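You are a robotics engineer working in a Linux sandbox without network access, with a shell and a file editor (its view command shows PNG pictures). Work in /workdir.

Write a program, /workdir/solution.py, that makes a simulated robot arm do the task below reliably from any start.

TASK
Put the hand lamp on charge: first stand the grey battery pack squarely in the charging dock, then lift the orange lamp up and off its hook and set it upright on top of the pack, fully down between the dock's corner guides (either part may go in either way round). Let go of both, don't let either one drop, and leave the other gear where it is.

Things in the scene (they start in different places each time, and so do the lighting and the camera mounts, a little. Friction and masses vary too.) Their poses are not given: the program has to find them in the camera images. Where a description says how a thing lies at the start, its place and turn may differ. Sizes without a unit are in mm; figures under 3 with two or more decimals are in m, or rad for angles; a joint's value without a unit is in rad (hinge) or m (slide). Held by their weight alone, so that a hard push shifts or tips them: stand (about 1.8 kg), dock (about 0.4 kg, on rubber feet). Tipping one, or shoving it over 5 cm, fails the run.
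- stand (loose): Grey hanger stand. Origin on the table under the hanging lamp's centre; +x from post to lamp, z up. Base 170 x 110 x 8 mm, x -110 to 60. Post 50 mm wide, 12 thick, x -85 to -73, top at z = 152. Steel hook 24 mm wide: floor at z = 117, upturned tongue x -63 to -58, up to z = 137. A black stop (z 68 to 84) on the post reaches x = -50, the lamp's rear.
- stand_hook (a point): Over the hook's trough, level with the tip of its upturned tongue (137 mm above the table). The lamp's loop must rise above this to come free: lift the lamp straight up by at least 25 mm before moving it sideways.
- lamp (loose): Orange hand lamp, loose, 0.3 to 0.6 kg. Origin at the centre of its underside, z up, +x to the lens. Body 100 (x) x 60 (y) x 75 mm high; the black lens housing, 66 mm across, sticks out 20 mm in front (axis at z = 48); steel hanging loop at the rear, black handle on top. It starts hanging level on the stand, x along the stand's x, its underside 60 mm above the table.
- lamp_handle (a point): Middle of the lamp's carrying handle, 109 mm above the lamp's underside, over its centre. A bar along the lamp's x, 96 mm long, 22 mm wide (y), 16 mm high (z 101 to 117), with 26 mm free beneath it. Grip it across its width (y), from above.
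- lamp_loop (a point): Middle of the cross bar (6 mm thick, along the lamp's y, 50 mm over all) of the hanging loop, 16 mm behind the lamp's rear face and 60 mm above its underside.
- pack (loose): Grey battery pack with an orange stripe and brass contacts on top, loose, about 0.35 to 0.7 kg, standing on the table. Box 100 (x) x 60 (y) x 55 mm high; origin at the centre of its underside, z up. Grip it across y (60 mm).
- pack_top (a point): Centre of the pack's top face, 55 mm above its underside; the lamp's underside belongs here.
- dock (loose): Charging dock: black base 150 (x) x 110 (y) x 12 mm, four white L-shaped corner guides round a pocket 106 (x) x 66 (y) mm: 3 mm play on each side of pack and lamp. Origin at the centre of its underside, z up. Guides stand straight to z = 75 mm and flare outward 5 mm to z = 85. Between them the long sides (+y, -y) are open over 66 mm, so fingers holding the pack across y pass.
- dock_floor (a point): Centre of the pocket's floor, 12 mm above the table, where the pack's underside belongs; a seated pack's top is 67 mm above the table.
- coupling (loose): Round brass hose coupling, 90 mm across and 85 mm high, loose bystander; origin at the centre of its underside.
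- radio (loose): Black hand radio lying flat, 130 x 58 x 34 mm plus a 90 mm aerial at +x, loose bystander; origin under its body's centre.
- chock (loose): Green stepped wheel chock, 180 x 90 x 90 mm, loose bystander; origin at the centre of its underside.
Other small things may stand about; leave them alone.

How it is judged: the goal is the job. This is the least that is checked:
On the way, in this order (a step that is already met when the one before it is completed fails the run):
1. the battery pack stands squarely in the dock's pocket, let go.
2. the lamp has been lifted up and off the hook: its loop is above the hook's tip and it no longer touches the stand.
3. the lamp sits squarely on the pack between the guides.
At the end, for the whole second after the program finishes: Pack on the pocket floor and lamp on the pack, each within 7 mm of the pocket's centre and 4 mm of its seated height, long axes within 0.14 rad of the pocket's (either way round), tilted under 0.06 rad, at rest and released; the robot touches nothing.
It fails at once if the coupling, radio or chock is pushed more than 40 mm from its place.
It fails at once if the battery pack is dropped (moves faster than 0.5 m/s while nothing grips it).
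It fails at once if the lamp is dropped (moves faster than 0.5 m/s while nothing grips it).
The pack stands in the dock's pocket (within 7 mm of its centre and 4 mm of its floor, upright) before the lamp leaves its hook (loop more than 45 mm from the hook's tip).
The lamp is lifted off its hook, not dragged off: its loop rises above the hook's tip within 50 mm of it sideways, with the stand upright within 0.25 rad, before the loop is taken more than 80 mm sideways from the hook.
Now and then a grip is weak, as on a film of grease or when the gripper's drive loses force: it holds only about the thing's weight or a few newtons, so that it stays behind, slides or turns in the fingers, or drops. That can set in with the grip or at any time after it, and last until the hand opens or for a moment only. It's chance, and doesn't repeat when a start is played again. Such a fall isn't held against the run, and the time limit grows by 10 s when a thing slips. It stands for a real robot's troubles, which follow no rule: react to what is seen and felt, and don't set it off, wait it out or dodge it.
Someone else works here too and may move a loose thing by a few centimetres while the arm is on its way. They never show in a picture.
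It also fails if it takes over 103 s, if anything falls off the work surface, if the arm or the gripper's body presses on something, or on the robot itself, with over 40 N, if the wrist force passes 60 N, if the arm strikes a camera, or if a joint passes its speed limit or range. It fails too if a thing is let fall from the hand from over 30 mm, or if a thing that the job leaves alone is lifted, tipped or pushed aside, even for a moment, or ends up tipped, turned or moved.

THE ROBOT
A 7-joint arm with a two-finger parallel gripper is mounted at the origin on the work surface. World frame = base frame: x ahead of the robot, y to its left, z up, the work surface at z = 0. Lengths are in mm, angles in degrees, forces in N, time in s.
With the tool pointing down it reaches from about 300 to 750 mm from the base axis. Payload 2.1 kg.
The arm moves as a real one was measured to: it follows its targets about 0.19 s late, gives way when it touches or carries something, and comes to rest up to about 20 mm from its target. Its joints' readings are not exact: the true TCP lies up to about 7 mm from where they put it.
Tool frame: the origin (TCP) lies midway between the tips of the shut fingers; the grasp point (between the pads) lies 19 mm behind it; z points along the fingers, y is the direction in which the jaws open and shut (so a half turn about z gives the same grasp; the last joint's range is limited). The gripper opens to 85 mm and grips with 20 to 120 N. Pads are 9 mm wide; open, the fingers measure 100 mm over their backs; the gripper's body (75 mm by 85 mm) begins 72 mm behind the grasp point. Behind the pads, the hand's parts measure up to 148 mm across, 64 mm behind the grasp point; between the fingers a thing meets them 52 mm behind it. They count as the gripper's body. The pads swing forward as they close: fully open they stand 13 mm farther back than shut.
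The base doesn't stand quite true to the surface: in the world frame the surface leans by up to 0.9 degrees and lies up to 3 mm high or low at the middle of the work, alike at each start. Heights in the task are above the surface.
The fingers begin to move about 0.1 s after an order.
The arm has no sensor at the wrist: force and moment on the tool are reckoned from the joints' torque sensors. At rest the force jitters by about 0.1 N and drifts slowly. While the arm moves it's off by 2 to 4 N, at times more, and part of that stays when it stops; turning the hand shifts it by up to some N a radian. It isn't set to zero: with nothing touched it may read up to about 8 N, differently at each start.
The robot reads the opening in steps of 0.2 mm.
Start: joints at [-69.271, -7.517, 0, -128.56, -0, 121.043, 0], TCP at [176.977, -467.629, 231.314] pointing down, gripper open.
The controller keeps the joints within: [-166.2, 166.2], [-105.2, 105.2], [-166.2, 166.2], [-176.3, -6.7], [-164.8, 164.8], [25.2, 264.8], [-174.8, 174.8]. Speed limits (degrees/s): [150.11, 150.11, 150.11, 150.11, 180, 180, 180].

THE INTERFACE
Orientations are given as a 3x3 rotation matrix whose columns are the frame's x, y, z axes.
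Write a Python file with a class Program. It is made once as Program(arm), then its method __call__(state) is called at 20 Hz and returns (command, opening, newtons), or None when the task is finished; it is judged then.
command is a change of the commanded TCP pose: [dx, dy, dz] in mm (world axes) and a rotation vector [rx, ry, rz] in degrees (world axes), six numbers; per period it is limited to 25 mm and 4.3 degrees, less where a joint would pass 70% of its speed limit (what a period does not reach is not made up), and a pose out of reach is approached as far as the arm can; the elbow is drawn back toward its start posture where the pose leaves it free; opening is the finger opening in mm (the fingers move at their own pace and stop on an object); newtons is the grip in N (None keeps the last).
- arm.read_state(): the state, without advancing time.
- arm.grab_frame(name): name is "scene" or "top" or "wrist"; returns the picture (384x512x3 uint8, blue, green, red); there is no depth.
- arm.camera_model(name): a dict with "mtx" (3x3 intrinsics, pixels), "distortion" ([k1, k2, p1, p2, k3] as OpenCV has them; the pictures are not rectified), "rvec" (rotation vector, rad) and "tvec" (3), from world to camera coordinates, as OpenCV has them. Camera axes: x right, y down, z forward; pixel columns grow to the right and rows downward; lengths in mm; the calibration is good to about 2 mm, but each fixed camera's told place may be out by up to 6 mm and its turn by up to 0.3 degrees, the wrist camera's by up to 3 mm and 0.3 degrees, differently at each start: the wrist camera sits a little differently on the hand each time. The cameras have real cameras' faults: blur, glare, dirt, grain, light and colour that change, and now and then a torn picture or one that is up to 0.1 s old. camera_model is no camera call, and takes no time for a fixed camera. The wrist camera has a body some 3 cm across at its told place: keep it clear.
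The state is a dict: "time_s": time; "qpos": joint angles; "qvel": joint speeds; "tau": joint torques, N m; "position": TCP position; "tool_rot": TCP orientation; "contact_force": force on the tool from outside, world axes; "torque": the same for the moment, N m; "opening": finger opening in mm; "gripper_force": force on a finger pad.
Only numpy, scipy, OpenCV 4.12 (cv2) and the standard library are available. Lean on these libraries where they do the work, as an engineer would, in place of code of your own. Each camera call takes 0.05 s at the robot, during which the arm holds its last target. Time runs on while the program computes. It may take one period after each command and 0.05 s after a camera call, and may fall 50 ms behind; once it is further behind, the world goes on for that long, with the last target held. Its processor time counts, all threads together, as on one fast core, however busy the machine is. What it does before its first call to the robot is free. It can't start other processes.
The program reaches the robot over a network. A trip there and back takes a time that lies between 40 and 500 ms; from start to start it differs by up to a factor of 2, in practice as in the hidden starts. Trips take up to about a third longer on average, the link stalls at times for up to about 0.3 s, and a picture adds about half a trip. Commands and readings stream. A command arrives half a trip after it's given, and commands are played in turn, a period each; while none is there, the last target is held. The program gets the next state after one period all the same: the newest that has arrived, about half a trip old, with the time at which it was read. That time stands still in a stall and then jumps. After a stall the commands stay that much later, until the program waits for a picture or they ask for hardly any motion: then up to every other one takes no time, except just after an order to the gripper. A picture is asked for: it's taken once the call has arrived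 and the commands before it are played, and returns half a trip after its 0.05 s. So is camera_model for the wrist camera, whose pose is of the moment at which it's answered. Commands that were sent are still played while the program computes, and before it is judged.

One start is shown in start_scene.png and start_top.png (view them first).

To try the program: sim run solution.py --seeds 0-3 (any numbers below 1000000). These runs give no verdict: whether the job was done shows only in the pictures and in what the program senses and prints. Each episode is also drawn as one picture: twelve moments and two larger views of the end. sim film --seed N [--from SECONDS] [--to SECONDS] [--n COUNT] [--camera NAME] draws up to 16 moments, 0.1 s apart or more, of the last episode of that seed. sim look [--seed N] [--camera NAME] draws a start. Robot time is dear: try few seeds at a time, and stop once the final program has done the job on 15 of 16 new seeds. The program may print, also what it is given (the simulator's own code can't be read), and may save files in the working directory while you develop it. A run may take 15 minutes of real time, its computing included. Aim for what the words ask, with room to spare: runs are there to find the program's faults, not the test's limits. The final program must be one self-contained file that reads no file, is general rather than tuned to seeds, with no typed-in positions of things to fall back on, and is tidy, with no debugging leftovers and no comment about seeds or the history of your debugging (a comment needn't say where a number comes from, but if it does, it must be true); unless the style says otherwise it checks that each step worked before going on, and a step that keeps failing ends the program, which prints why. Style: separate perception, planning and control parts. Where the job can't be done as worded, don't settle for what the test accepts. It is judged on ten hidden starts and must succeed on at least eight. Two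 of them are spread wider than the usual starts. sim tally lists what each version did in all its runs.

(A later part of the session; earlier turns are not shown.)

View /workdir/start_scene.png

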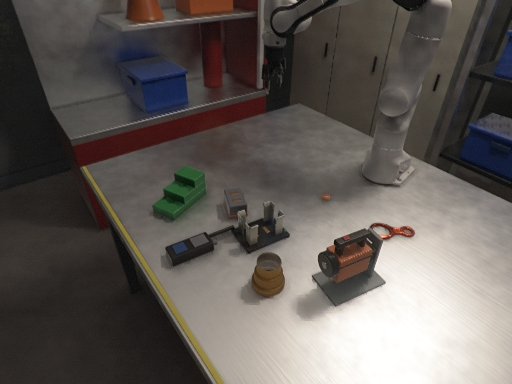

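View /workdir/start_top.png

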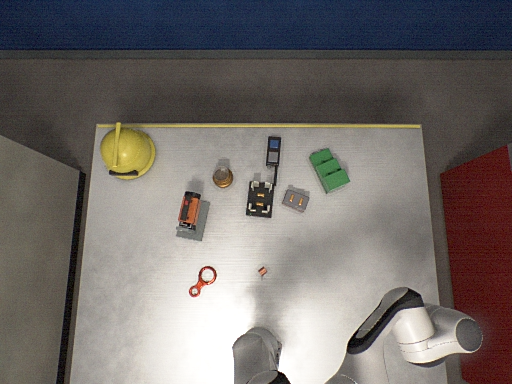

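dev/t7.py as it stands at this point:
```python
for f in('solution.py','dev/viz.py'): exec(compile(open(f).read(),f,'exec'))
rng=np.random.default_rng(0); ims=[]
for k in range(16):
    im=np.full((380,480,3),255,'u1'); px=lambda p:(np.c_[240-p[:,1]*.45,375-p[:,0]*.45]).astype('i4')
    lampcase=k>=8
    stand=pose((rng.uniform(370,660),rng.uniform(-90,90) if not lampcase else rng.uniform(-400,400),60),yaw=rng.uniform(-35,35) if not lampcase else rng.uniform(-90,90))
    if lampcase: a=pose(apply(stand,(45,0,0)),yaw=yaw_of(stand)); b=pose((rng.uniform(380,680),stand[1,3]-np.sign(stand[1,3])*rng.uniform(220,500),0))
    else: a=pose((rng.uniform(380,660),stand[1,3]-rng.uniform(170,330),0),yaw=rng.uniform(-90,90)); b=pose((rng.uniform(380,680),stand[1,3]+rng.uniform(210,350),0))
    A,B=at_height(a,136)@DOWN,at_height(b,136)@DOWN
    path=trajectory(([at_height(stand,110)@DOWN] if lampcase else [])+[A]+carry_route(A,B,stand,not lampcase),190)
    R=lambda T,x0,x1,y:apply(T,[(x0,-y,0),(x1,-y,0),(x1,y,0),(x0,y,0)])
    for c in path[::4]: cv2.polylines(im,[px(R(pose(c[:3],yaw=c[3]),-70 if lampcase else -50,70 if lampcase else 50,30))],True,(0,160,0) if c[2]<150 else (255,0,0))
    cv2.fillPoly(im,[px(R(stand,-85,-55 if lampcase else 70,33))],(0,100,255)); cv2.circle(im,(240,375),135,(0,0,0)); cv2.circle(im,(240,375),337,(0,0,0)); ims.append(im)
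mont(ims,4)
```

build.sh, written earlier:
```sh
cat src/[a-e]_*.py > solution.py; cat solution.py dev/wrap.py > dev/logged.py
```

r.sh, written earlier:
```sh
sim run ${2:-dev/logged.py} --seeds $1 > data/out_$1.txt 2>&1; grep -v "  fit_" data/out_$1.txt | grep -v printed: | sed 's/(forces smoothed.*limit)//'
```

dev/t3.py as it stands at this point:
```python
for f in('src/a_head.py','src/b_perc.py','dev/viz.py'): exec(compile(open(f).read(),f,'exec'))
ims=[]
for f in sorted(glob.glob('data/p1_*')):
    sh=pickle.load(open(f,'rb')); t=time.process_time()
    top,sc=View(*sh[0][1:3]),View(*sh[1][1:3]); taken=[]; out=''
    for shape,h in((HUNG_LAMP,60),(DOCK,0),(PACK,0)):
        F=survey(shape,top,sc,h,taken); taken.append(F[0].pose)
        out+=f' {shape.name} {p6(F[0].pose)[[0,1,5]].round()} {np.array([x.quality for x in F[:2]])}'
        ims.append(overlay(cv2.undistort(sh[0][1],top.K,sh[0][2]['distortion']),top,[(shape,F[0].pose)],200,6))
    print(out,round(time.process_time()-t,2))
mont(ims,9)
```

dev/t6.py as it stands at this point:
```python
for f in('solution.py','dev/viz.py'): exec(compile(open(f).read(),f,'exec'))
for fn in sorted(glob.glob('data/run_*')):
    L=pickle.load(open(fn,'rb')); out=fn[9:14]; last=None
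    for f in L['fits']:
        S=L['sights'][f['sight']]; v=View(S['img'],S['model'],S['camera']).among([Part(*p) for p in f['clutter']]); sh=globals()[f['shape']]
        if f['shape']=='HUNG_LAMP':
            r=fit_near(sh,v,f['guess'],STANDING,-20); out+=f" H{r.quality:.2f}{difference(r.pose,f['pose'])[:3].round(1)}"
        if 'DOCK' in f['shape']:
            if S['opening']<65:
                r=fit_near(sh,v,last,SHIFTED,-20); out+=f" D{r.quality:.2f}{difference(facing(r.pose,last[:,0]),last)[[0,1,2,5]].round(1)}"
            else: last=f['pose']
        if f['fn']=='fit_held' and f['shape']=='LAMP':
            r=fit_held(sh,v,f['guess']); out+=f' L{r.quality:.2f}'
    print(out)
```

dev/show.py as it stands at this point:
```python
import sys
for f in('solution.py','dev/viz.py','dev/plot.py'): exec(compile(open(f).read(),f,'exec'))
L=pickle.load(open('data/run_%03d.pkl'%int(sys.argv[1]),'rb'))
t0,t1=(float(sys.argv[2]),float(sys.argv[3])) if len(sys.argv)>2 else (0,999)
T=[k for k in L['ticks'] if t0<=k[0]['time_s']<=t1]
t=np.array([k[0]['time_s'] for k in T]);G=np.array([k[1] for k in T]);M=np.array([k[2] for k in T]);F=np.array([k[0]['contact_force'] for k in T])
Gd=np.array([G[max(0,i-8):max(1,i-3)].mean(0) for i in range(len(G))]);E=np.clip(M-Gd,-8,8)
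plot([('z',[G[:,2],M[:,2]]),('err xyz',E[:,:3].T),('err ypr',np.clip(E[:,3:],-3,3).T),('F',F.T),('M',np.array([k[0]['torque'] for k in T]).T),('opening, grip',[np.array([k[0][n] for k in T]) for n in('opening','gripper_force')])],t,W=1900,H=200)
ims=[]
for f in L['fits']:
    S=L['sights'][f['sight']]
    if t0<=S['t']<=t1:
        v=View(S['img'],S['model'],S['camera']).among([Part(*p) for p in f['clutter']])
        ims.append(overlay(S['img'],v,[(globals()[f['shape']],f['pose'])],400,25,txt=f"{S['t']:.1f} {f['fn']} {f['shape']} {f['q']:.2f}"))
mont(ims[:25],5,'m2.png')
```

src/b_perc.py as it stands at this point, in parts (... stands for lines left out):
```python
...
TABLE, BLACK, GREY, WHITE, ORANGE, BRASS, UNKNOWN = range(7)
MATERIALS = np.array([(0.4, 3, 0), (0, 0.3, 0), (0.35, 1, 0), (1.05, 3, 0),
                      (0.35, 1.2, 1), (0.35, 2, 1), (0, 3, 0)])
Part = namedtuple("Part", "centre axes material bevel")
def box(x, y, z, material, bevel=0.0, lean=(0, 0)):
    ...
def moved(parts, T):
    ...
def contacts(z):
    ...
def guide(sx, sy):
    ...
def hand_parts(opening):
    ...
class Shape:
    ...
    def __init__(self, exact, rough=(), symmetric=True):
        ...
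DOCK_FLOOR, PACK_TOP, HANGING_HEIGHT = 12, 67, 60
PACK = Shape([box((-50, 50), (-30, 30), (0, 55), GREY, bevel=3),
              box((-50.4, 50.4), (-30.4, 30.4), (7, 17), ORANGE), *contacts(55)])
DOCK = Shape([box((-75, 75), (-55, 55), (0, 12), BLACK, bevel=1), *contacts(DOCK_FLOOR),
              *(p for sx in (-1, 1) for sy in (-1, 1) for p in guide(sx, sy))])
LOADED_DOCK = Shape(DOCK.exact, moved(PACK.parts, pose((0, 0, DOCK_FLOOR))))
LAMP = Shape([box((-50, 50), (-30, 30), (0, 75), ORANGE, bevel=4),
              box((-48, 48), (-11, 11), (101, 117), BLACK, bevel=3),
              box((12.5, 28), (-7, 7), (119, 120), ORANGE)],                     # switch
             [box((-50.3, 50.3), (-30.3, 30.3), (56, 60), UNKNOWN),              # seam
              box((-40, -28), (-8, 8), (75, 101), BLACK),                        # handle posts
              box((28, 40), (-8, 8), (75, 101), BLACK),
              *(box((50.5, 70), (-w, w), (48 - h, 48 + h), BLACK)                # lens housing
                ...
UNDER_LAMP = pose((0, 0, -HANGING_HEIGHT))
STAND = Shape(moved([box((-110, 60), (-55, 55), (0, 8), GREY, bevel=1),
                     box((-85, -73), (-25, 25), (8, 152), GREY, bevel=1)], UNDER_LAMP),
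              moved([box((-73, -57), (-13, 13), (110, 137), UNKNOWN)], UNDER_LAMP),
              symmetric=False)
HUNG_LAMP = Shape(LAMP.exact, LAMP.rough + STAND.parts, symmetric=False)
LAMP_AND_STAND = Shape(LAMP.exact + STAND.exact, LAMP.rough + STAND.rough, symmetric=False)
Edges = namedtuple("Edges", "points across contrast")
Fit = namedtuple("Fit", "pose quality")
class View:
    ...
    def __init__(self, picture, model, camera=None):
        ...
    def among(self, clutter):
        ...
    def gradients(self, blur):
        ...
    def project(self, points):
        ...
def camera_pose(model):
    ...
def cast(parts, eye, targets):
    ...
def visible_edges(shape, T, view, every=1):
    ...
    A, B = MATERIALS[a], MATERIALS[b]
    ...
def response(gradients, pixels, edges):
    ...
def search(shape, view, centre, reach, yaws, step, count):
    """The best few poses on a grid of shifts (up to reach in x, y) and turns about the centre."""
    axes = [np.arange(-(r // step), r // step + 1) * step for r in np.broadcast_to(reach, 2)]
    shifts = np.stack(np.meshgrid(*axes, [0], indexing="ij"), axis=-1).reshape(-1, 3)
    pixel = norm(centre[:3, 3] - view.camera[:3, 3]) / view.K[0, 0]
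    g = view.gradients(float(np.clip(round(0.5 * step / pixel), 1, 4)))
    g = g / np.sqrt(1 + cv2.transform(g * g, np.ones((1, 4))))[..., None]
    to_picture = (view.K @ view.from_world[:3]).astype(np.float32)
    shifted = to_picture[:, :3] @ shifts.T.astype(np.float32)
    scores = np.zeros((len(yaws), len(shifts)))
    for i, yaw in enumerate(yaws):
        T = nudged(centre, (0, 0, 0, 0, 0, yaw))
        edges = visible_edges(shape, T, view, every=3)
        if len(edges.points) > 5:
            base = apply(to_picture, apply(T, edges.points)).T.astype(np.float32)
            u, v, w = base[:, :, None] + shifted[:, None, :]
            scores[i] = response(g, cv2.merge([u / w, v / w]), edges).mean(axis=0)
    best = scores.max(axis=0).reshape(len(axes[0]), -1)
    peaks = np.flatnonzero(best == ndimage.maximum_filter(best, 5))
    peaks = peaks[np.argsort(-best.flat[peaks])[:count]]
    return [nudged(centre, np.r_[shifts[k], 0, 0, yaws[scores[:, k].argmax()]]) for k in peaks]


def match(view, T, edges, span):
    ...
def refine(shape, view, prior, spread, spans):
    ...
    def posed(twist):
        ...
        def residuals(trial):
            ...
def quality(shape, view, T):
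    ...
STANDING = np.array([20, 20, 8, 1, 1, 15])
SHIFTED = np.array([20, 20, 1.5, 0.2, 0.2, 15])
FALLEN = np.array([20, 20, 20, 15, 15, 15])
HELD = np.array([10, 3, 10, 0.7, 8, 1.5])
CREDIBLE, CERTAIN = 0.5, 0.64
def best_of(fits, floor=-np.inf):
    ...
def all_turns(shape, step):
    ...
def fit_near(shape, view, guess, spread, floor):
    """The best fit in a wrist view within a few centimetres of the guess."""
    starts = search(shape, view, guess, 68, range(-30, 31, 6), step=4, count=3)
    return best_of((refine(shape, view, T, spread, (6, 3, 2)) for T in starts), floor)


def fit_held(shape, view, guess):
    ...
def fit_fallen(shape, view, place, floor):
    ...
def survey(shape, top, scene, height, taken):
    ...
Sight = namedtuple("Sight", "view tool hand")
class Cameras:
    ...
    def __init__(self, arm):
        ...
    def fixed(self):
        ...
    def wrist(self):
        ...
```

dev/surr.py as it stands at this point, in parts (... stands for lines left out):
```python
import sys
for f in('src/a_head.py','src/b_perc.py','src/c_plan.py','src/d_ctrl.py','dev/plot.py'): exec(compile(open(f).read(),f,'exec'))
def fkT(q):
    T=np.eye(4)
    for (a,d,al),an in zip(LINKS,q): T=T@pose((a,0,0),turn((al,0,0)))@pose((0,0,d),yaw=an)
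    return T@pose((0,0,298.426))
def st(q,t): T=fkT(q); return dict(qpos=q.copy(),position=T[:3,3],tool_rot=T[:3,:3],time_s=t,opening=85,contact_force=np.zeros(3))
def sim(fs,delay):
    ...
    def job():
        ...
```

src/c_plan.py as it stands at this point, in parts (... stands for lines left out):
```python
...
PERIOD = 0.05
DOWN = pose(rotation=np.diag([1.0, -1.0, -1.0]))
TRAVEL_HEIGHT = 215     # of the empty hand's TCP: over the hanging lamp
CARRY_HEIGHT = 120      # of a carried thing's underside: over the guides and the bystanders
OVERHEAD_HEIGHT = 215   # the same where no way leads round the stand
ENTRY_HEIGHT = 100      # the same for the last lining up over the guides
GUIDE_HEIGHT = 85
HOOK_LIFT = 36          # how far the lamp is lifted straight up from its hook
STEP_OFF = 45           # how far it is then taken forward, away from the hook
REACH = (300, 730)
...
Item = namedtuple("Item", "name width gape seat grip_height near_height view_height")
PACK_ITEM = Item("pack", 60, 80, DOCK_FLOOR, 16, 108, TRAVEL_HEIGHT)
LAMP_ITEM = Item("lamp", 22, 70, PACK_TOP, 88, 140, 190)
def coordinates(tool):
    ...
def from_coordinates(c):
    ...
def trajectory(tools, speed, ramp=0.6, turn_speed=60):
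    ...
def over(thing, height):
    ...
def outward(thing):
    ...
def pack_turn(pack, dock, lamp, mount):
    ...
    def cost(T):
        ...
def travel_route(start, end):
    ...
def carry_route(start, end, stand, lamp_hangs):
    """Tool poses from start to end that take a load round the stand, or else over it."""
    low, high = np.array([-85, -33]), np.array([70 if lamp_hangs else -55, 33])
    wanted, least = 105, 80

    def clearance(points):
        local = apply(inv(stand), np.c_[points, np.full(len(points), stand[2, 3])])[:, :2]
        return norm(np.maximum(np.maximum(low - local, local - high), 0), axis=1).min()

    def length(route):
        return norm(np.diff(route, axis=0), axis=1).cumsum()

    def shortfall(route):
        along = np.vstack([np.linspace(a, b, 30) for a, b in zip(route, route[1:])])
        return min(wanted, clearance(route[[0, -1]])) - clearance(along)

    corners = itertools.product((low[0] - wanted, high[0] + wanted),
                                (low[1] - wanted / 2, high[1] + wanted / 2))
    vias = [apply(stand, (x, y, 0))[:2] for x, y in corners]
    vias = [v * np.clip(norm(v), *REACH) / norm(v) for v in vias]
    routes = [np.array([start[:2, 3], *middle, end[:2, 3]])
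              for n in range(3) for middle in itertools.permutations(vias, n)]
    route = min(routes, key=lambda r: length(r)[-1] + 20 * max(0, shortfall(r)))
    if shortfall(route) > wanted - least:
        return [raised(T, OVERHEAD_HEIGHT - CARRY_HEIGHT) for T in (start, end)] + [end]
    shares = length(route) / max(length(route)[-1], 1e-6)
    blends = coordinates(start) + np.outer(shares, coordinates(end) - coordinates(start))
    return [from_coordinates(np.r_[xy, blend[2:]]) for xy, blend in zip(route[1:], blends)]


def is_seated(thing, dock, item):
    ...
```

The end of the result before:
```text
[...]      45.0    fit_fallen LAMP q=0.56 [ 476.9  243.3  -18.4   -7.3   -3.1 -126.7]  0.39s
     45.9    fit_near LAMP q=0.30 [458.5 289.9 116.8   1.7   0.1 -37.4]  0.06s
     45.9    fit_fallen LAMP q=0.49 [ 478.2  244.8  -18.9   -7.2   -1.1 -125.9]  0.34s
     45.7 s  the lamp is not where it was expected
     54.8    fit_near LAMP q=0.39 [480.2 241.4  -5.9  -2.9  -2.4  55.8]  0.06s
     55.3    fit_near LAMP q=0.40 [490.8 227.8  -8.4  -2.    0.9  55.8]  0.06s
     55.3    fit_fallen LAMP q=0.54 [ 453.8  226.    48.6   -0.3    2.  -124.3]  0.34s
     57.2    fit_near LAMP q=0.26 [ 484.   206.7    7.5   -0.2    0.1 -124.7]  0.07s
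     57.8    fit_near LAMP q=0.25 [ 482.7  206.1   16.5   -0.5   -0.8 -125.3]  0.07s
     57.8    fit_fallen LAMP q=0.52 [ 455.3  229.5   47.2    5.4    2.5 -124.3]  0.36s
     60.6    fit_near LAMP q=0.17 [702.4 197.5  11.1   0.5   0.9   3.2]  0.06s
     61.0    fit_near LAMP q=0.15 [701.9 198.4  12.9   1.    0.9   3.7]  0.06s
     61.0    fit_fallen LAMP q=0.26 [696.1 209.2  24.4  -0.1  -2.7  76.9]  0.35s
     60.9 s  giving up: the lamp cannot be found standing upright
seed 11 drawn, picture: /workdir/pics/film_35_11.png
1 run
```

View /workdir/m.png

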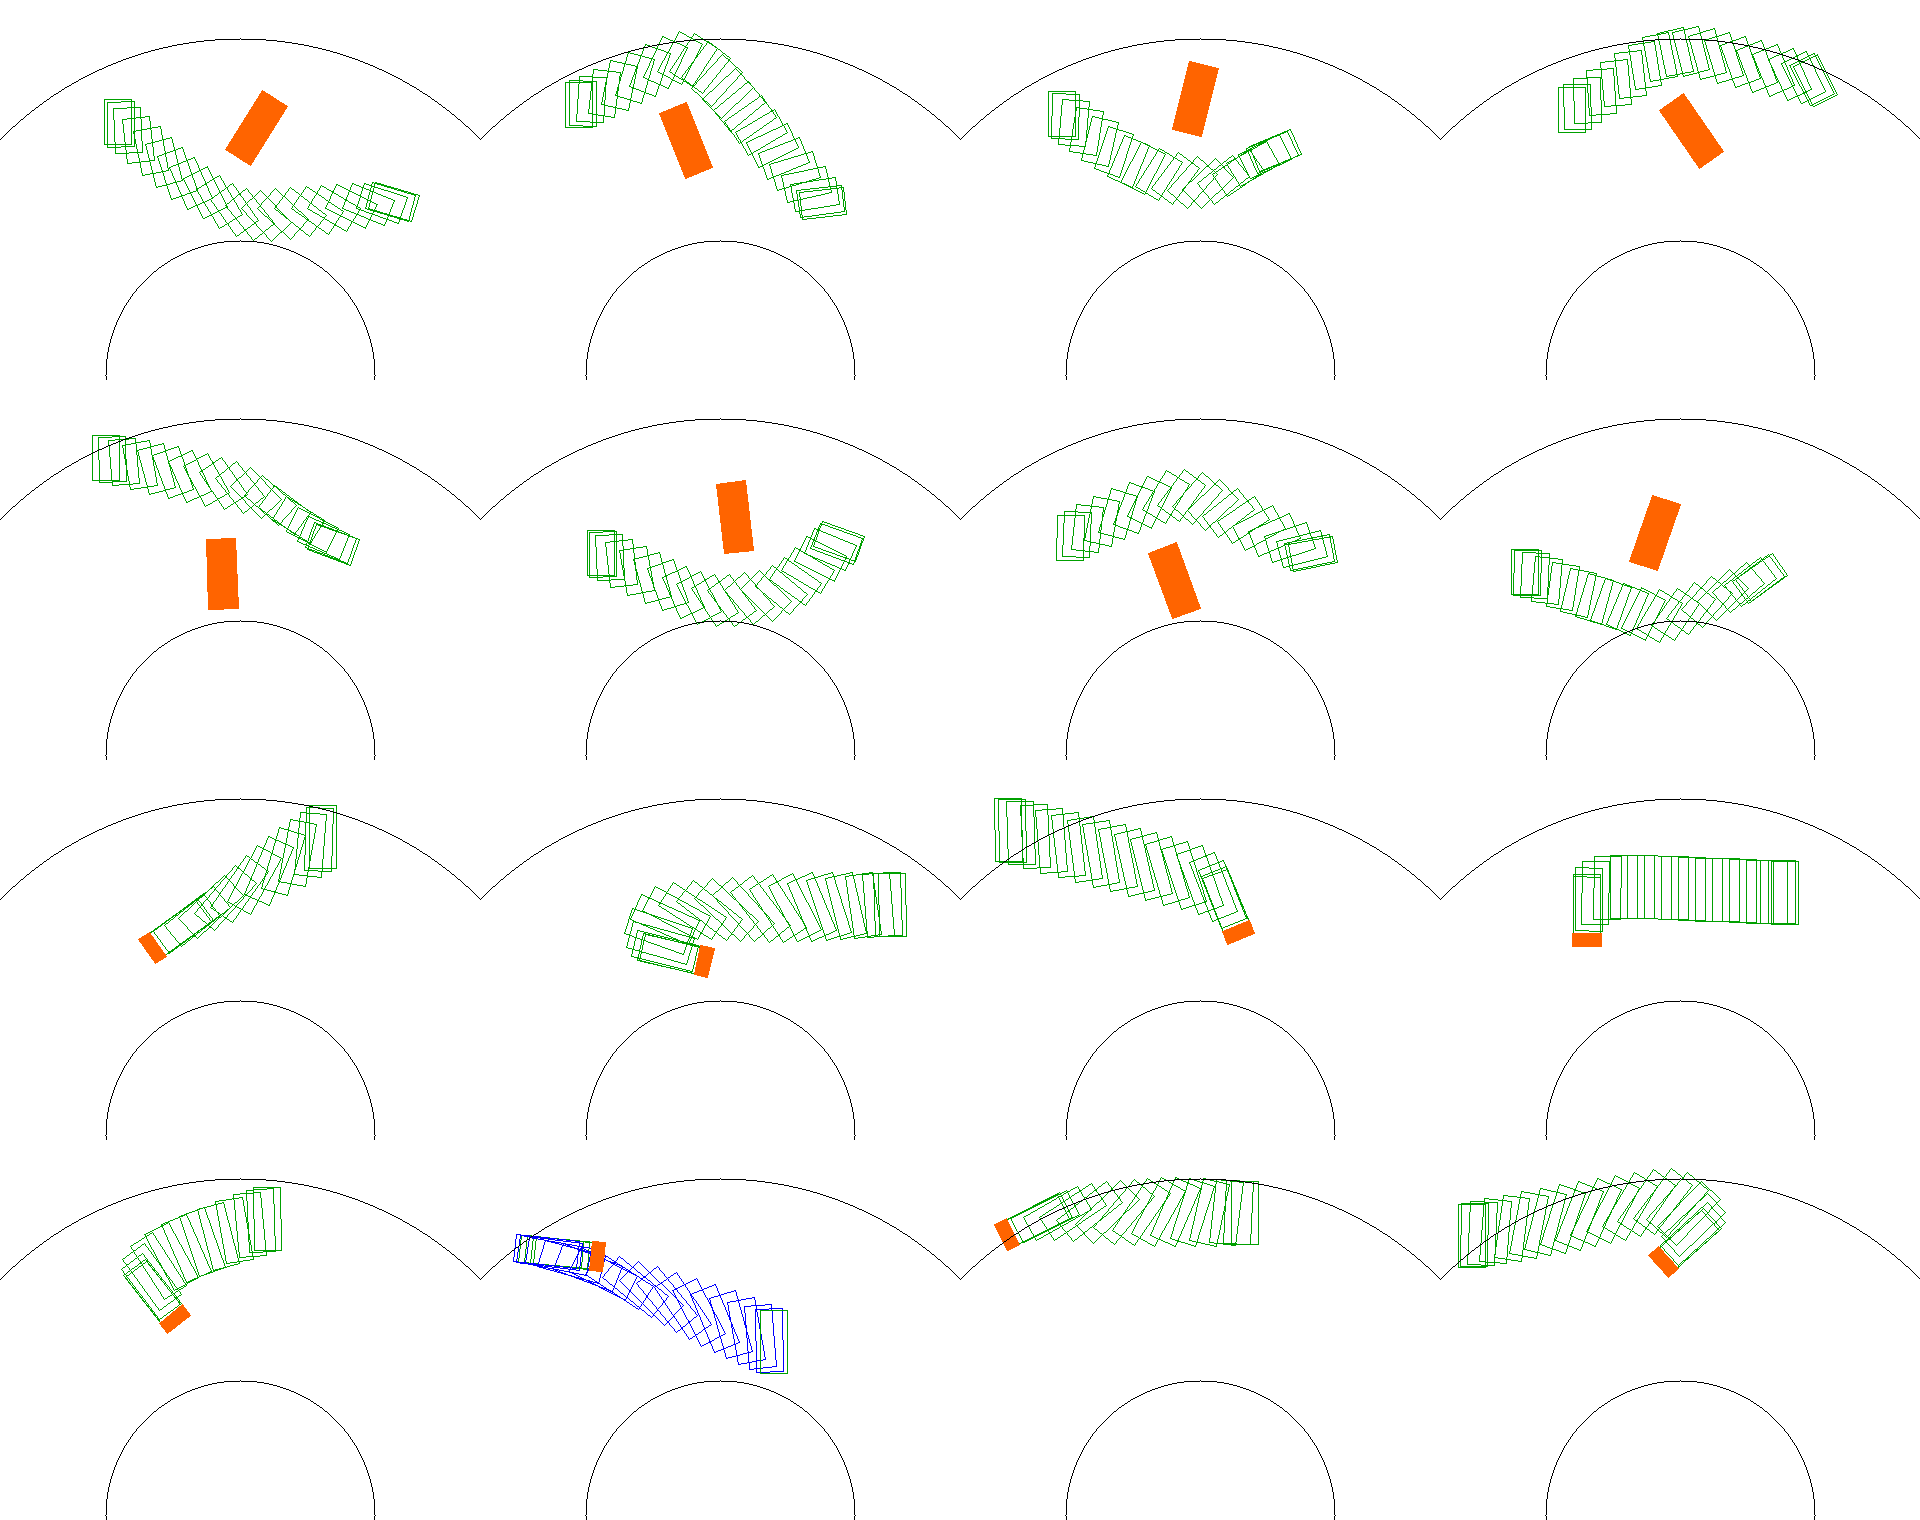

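```bash
cd /workdir; python3 dev/show.py 12969 19 46; sim film --seed 11 --from 41.0 --to 42.1 --n 12 --camera wrist
```

View /workdir/m2.png

View /workdir/pics/part_2_11.png

```text
picture: /workdir/pics/part_2_11.png
```

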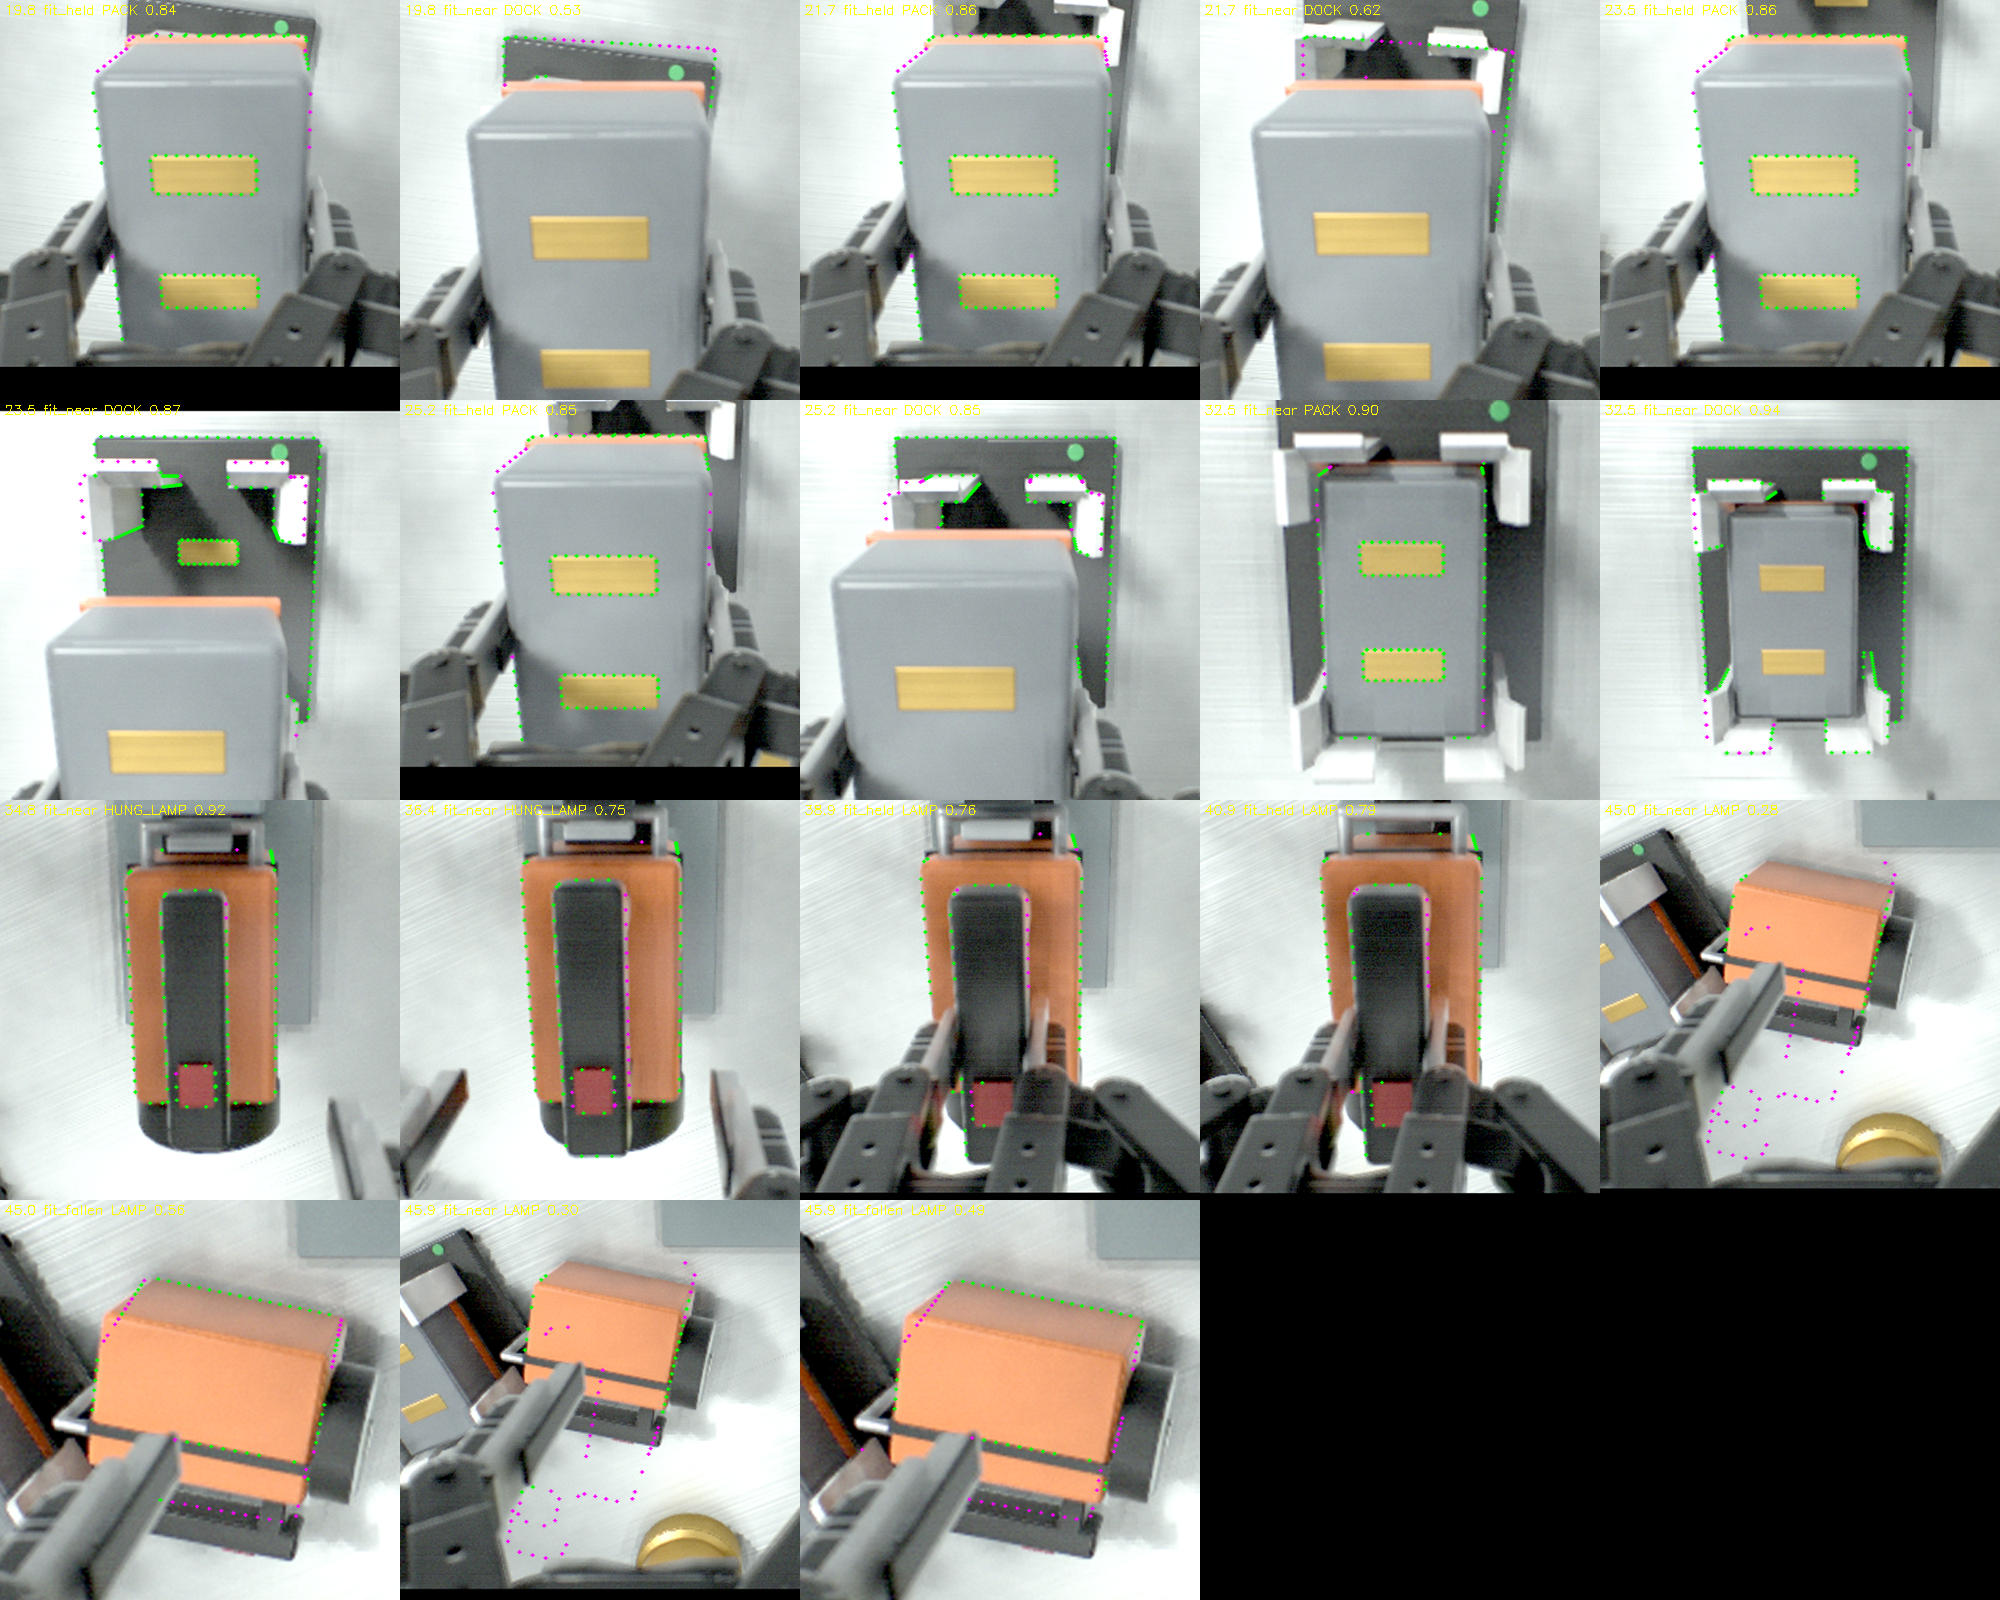

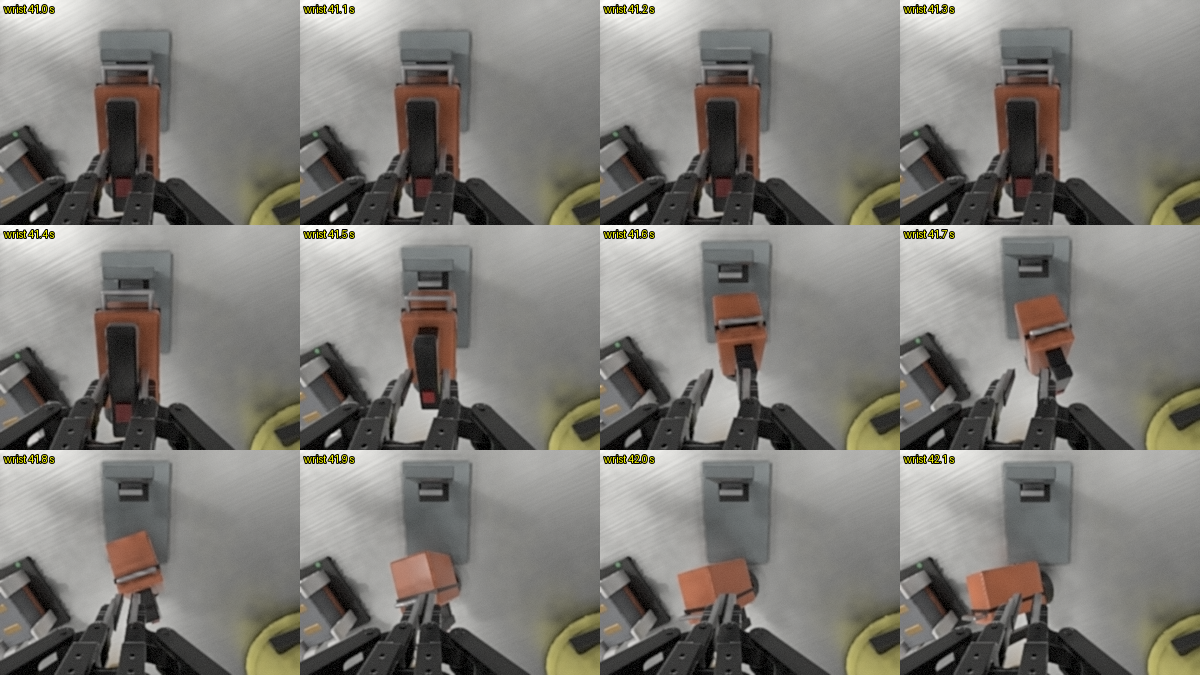

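```bash
cd /workdir; cat > dev/t8.py <<'E'
import sys
for f in('solution.py','dev/viz.py'): exec(compile(open(f).read(),f,'exec'))
rng=np.random.default_rng(1); R={}
runs=sorted(glob.glob('data/run_*')); part=int(sys.argv[1])
for fn in runs[part::4]:
    L=pickle.load(open(fn,'rb')); last=None
    for f in L['fits']:
        if f['fn']!='fit_near': continue
        S=L['sights'][f['sight']]; v=View(S['img'],S['model'],S['camera']).among([Part(*p) for p in f['clutter']]); sh=globals()[f['shape']]
        hidden='DOCK' in f['shape'] and S['opening']<65
        if 'DOCK' in f['shape'] and not hidden: last=f['pose']
        if not hidden and f['q']<.6: continue
        true=last if hidden else f['pose']
        for k in range(6 if hidden else 2):
            a=rng.uniform(0,6.3); r=rng.uniform(0,45); g=nudged(true if hidden else levelled(true),np.r_[r*np.cos(a),r*np.sin(a),0 if hidden else rng.uniform(-6,6),0,0,rng.uniform(-15,15)])
            t=time.process_time(); x=fit_near(sh,v,g,SHIFTED if hidden else STANDING,-25); t=time.process_time()-t
            d=difference(facing(x.pose,true[:,0]),true); ok=norm(d[:2])<4 and abs(d[5])<1.5
            R.setdefault((f['shape'],hidden),[]).append((ok,x.quality,t))
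            if not ok: print(' ',fn[9:-4],f"{S['t']:.1f}",f['shape'],hidden,d,round(x.quality,2))
for k,v in sorted(R.items()): v=np.array(v); print(k,len(v),'ok',v[:,0].mean().round(2),'minq',v[v[:,0]>0,1].min().round(2),'t',v[:,2].mean().round(2))
E
cat > par.sh <<'E'
for i in 0 1 2 3; do OMP_NUM_THREADS=1 python3 $1 $i > /tmp/par$i.txt 2>&1 & done; wait; cat /tmp/par?.txt | sort
E
sh par.sh dev/t8.py
```

```text
  000 21.2 DOCK True [-5.76  0.78 -0.75 -0.28  0.08  0.3 ] 0.59
  001 30.5 HUNG_LAMP False [ 2.61 -3.31 -3.41 -1.93 -1.   -0.17] 0.82
  12969 19.8 DOCK True [ 87.8   -3.27   0.     0.     0.   -28.76] 0.0
  12969 19.8 DOCK True [-1.99  3.18  1.17 -0.04  0.05 -3.27] 0.34
  12969 19.8 DOCK True [-5.29 -3.31  0.1   0.03  0.   -7.05] 0.23
  12969 21.7 DOCK True [28.3   6.74 -2.76  0.1  -0.09  0.38] 0.61
  12969 36.4 HUNG_LAMP False [ 5.56 -2.2  -0.1   0.82  1.53 -0.34] 0.58
  28848 24.6 DOCK True [ -9.11 -31.72   1.08  -0.1    0.12  -3.82] 0.26
  28848 24.6 DOCK True [-3.68 -0.48  2.84 -0.04  0.11 -2.02] 0.51
  3359 20.1 DOCK True [-1.76  3.33  2.86  0.14  0.04 -2.44] 0.37
  3359 20.1 DOCK True [-2.24  2.78  3.17  0.11  0.06 -2.51] 0.38
  3359 42.9 LOADED_DOCK True [ 36.4  -13.65   0.24  -0.14   0.1   -0.05] 0.5
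  3359 49.2 LOADED_DOCK False [-1.55  2.5   0.11  0.36  0.95 -2.72] 0.6
  36573 19.1 DOCK True [-4.41  1.69  1.84  0.02  0.15 -2.45] 0.43
  36573 47.5 LOADED_DOCK True [  0.86 -14.15  -0.75  -0.14   0.    -1.48] 0.46
  36573 47.5 LOADED_DOCK True [  3.5  -22.51   1.2   -0.14   0.48  -1.54] 0.48
  36573 47.5 LOADED_DOCK True [-11.76  -3.36  -0.41   0.    -0.05  -0.  ] 0.52
  36794 23.2 PACK False [  7.25   7.21 -10.37   8.54  -3.63   1.32] 0.72
  36794 23.2 PACK False [ 6.59  6.82 -9.71  9.01 -2.36  2.18] 0.47
  36794 32.1 DOCK True [-3.31  4.19 -0.36 -0.04  0.01  0.04] 0.91
  36794 32.1 DOCK True [-3.32  4.17 -0.34 -0.08  0.04  0.03] 0.91
  36794 32.1 DOCK True [-3.32  4.2  -0.29 -0.05  0.02  0.04] 0.91
  36794 32.1 DOCK True [-3.33  4.18 -0.32 -0.1   0.07  0.03] 0.91
  36794 32.1 DOCK True [-3.34  4.16 -0.31 -0.11  0.08  0.02] 0.91
  36794 32.1 DOCK True [-3.34  4.17 -0.29 -0.09  0.06  0.03] 0.91
  36794 89.4 LAMP False [ 6.37 -2.21  0.22  0.19  0.66 -0.11] 0.69
  54740 19.0 DOCK True [-2.78 -0.65 -1.91 -0.1   0.09 -3.84] 0.39
  54740 19.0 DOCK True [-2.89  4.12 -0.96 -0.15  0.05  2.98] 0.42
  57861 40.5 LOADED_DOCK True [ 25.68 -16.94  -0.16  -0.14   0.03   0.08] 0.44
  57861 40.5 LOADED_DOCK True [-4.48 -1.79  0.24  0.06 -0.01 -5.83] 0.42
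  61048 47.8 LOADED_DOCK False [-4.14 -0.19  0.21  0.46  2.71 -0.25] 0.89
  61777 20.6 DOCK True [-3.35  3.31  1.09  0.03 -0.08 -2.42] 0.32
('DOCK', False) 12 ok 1.0 minq 0.83 t 0.11
('DOCK', False) 14 ok 1.0 minq 0.8 t 0.11
('DOCK', False) 14 ok 1.0 minq 0.84 t 0.12
('DOCK', False) 16 ok 1.0 minq 0.86 t 0.11
('DOCK', True) 24 ok 0.75 minq 0.79 t 0.1
('DOCK', True) 30 ok 0.9 minq 0.81 t 0.08
('DOCK', True) 30 ok 0.9 minq 0.84 t 0.09
('DOCK', True) 36 ok 0.81 minq 0.7 t 0.08
('HUNG_LAMP', False) 10 ok 0.9 minq 0.75 t 0.06
('HUNG_LAMP', False) 12 ok 1.0 minq 0.76 t 0.06
('HUNG_LAMP', False) 12 ok 1.0 minq 0.81 t 0.06
('HUNG_LAMP', False) 16 ok 0.94 minq 0.79 t 0.06
('LAMP', False) 16 ok 0.94 minq 0.81 t 0.06
('LAMP', False) 4 ok 1.0 minq 0.89 t 0.06
('LAMP', False) 4 ok 1.0 minq 0.92 t 0.07
('LAMP', False) 8 ok 1.0 minq 0.89 t 0.06
('LOADED_DOCK', False) 4 ok 0.75 minq 0.96 t 0.1
('LOADED_DOCK', False) 4 ok 1.0 minq 0.76 t 0.1
('LOADED_DOCK', False) 6 ok 1.0 minq 0.82 t 0.11
('LOADED_DOCK', False) 8 ok 0.88 minq 0.89 t 0.1
('LOADED_DOCK', True) 18 ok 0.89 minq 0.81 t 0.1
('LOADED_DOCK', True) 18 ok 1.0 minq 0.86 t 0.1
('LOADED_DOCK', True) 24 ok 0.88 minq 0.58 t 0.08
('LOADED_DOCK', True) 30 ok 0.97 minq 0.91 t 0.09
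('PACK', False) 18 ok 1.0 minq 0.77 t 0.06
('PACK', False) 24 ok 0.92 minq 0.76 t 0.07
('PACK', False) 26 ok 1.0 minq 0.8 t 0.07
('PACK', False) 30 ok 1.0 minq 0.83 t 0.07
```

```bash
cd /workdir; python3 - <<'E'
exec(open('dev/ed.py').read())
edit('src/b_perc.py',
('''    starts = search(shape, view, guess, 68, range(-30, 31, 6), step=4, count=3)
    return best_of((refine(shape, view, T, spread, (6, 3, 2)) for T in starts), floor)
''','''    rough = search(shape, view, guess, 68, range(-30, 31, 5), step=4, count=2)
    starts = [search(shape, view, T, 14, range(-6, 7, 2), step=2, count=1)[0]
              for T in [guess, *rough]]
    return best_of((refine(shape, view, T, spread, (5, 3, 2)) for T in starts), floor)
'''),("visible_edges(shape, T, view, every=3)","visible_edges(shape, T, view, every=2 if step < 5 else 3)"))
edit('src/c_plan.py',("wanted, least = 105, 80","wanted, least = 120, 95"),("(low[1] - wanted / 2, high[1] + wanted / 2)","(low[1] - 0.6 * wanted, high[1] + 0.6 * wanted)"))
E
sh build.sh; sh par.sh dev/t8.py | grep -v "36794 [23]"; python3 dev/t7.py
```

View /workdir/m.png

```text
  001 30.5 HUNG_LAMP False [ 2.4  -3.27 -3.13 -1.95 -0.92 -0.15] 0.8
  001 30.5 HUNG_LAMP False [ 2.87 -3.4  -3.73 -1.94 -1.11 -0.19] 0.85
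  28848 24.6 DOCK True [ 23.8  -17.7   -0.72   0.02  -0.02  -2.82] 0.44
  3359 42.9 LOADED_DOCK True [1.28 2.89 1.3  0.11 0.01 2.19] 0.53
('DOCK', False) 12 ok 1.0 minq 0.82 t 0.23
('DOCK', False) 14 ok 1.0 minq 0.82 t 0.18
('DOCK', False) 14 ok 1.0 minq 0.84 t 0.22
('DOCK', False) 16 ok 1.0 minq 0.87 t 0.19
('DOCK', True) 24 ok 0.75 minq 0.79 t 0.19
('DOCK', True) 30 ok 0.97 minq 0.81 t 0.13
('DOCK', True) 30 ok 1.0 minq 0.83 t 0.14
('DOCK', True) 36 ok 1.0 minq 0.71 t 0.18
('HUNG_LAMP', False) 10 ok 1.0 minq 0.75 t 0.12
('HUNG_LAMP', False) 12 ok 1.0 minq 0.76 t 0.09
('HUNG_LAMP', False) 12 ok 1.0 minq 0.81 t 0.08
('HUNG_LAMP', False) 16 ok 0.88 minq 0.87 t 0.09
('LAMP', False) 16 ok 1.0 minq 0.86 t 0.09
('LAMP', False) 4 ok 1.0 minq 0.91 t 0.11
('LAMP', False) 4 ok 1.0 minq 0.92 t 0.12
('LAMP', False) 8 ok 1.0 minq 0.89 t 0.1
('LOADED_DOCK', False) 4 ok 1.0 minq 0.77 t 0.18
('LOADED_DOCK', False) 4 ok 1.0 minq 0.96 t 0.19
('LOADED_DOCK', False) 6 ok 1.0 minq 0.8 t 0.18
('LOADED_DOCK', False) 8 ok 1.0 minq 0.9 t 0.16
('LOADED_DOCK', True) 18 ok 1.0 minq 0.81 t 0.15
('LOADED_DOCK', True) 18 ok 1.0 minq 0.86 t 0.16
('LOADED_DOCK', True) 24 ok 1.0 minq 0.54 t 0.17
('LOADED_DOCK', True) 30 ok 0.97 minq 0.91 t 0.15
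('PACK', False) 18 ok 1.0 minq 0.77 t 0.13
('PACK', False) 24 ok 0.92 minq 0.83 t 0.13
('PACK', False) 26 ok 1.0 minq 0.8 t 0.1
('PACK', False) 30 ok 1.0 minq 0.83 t 0.1
```

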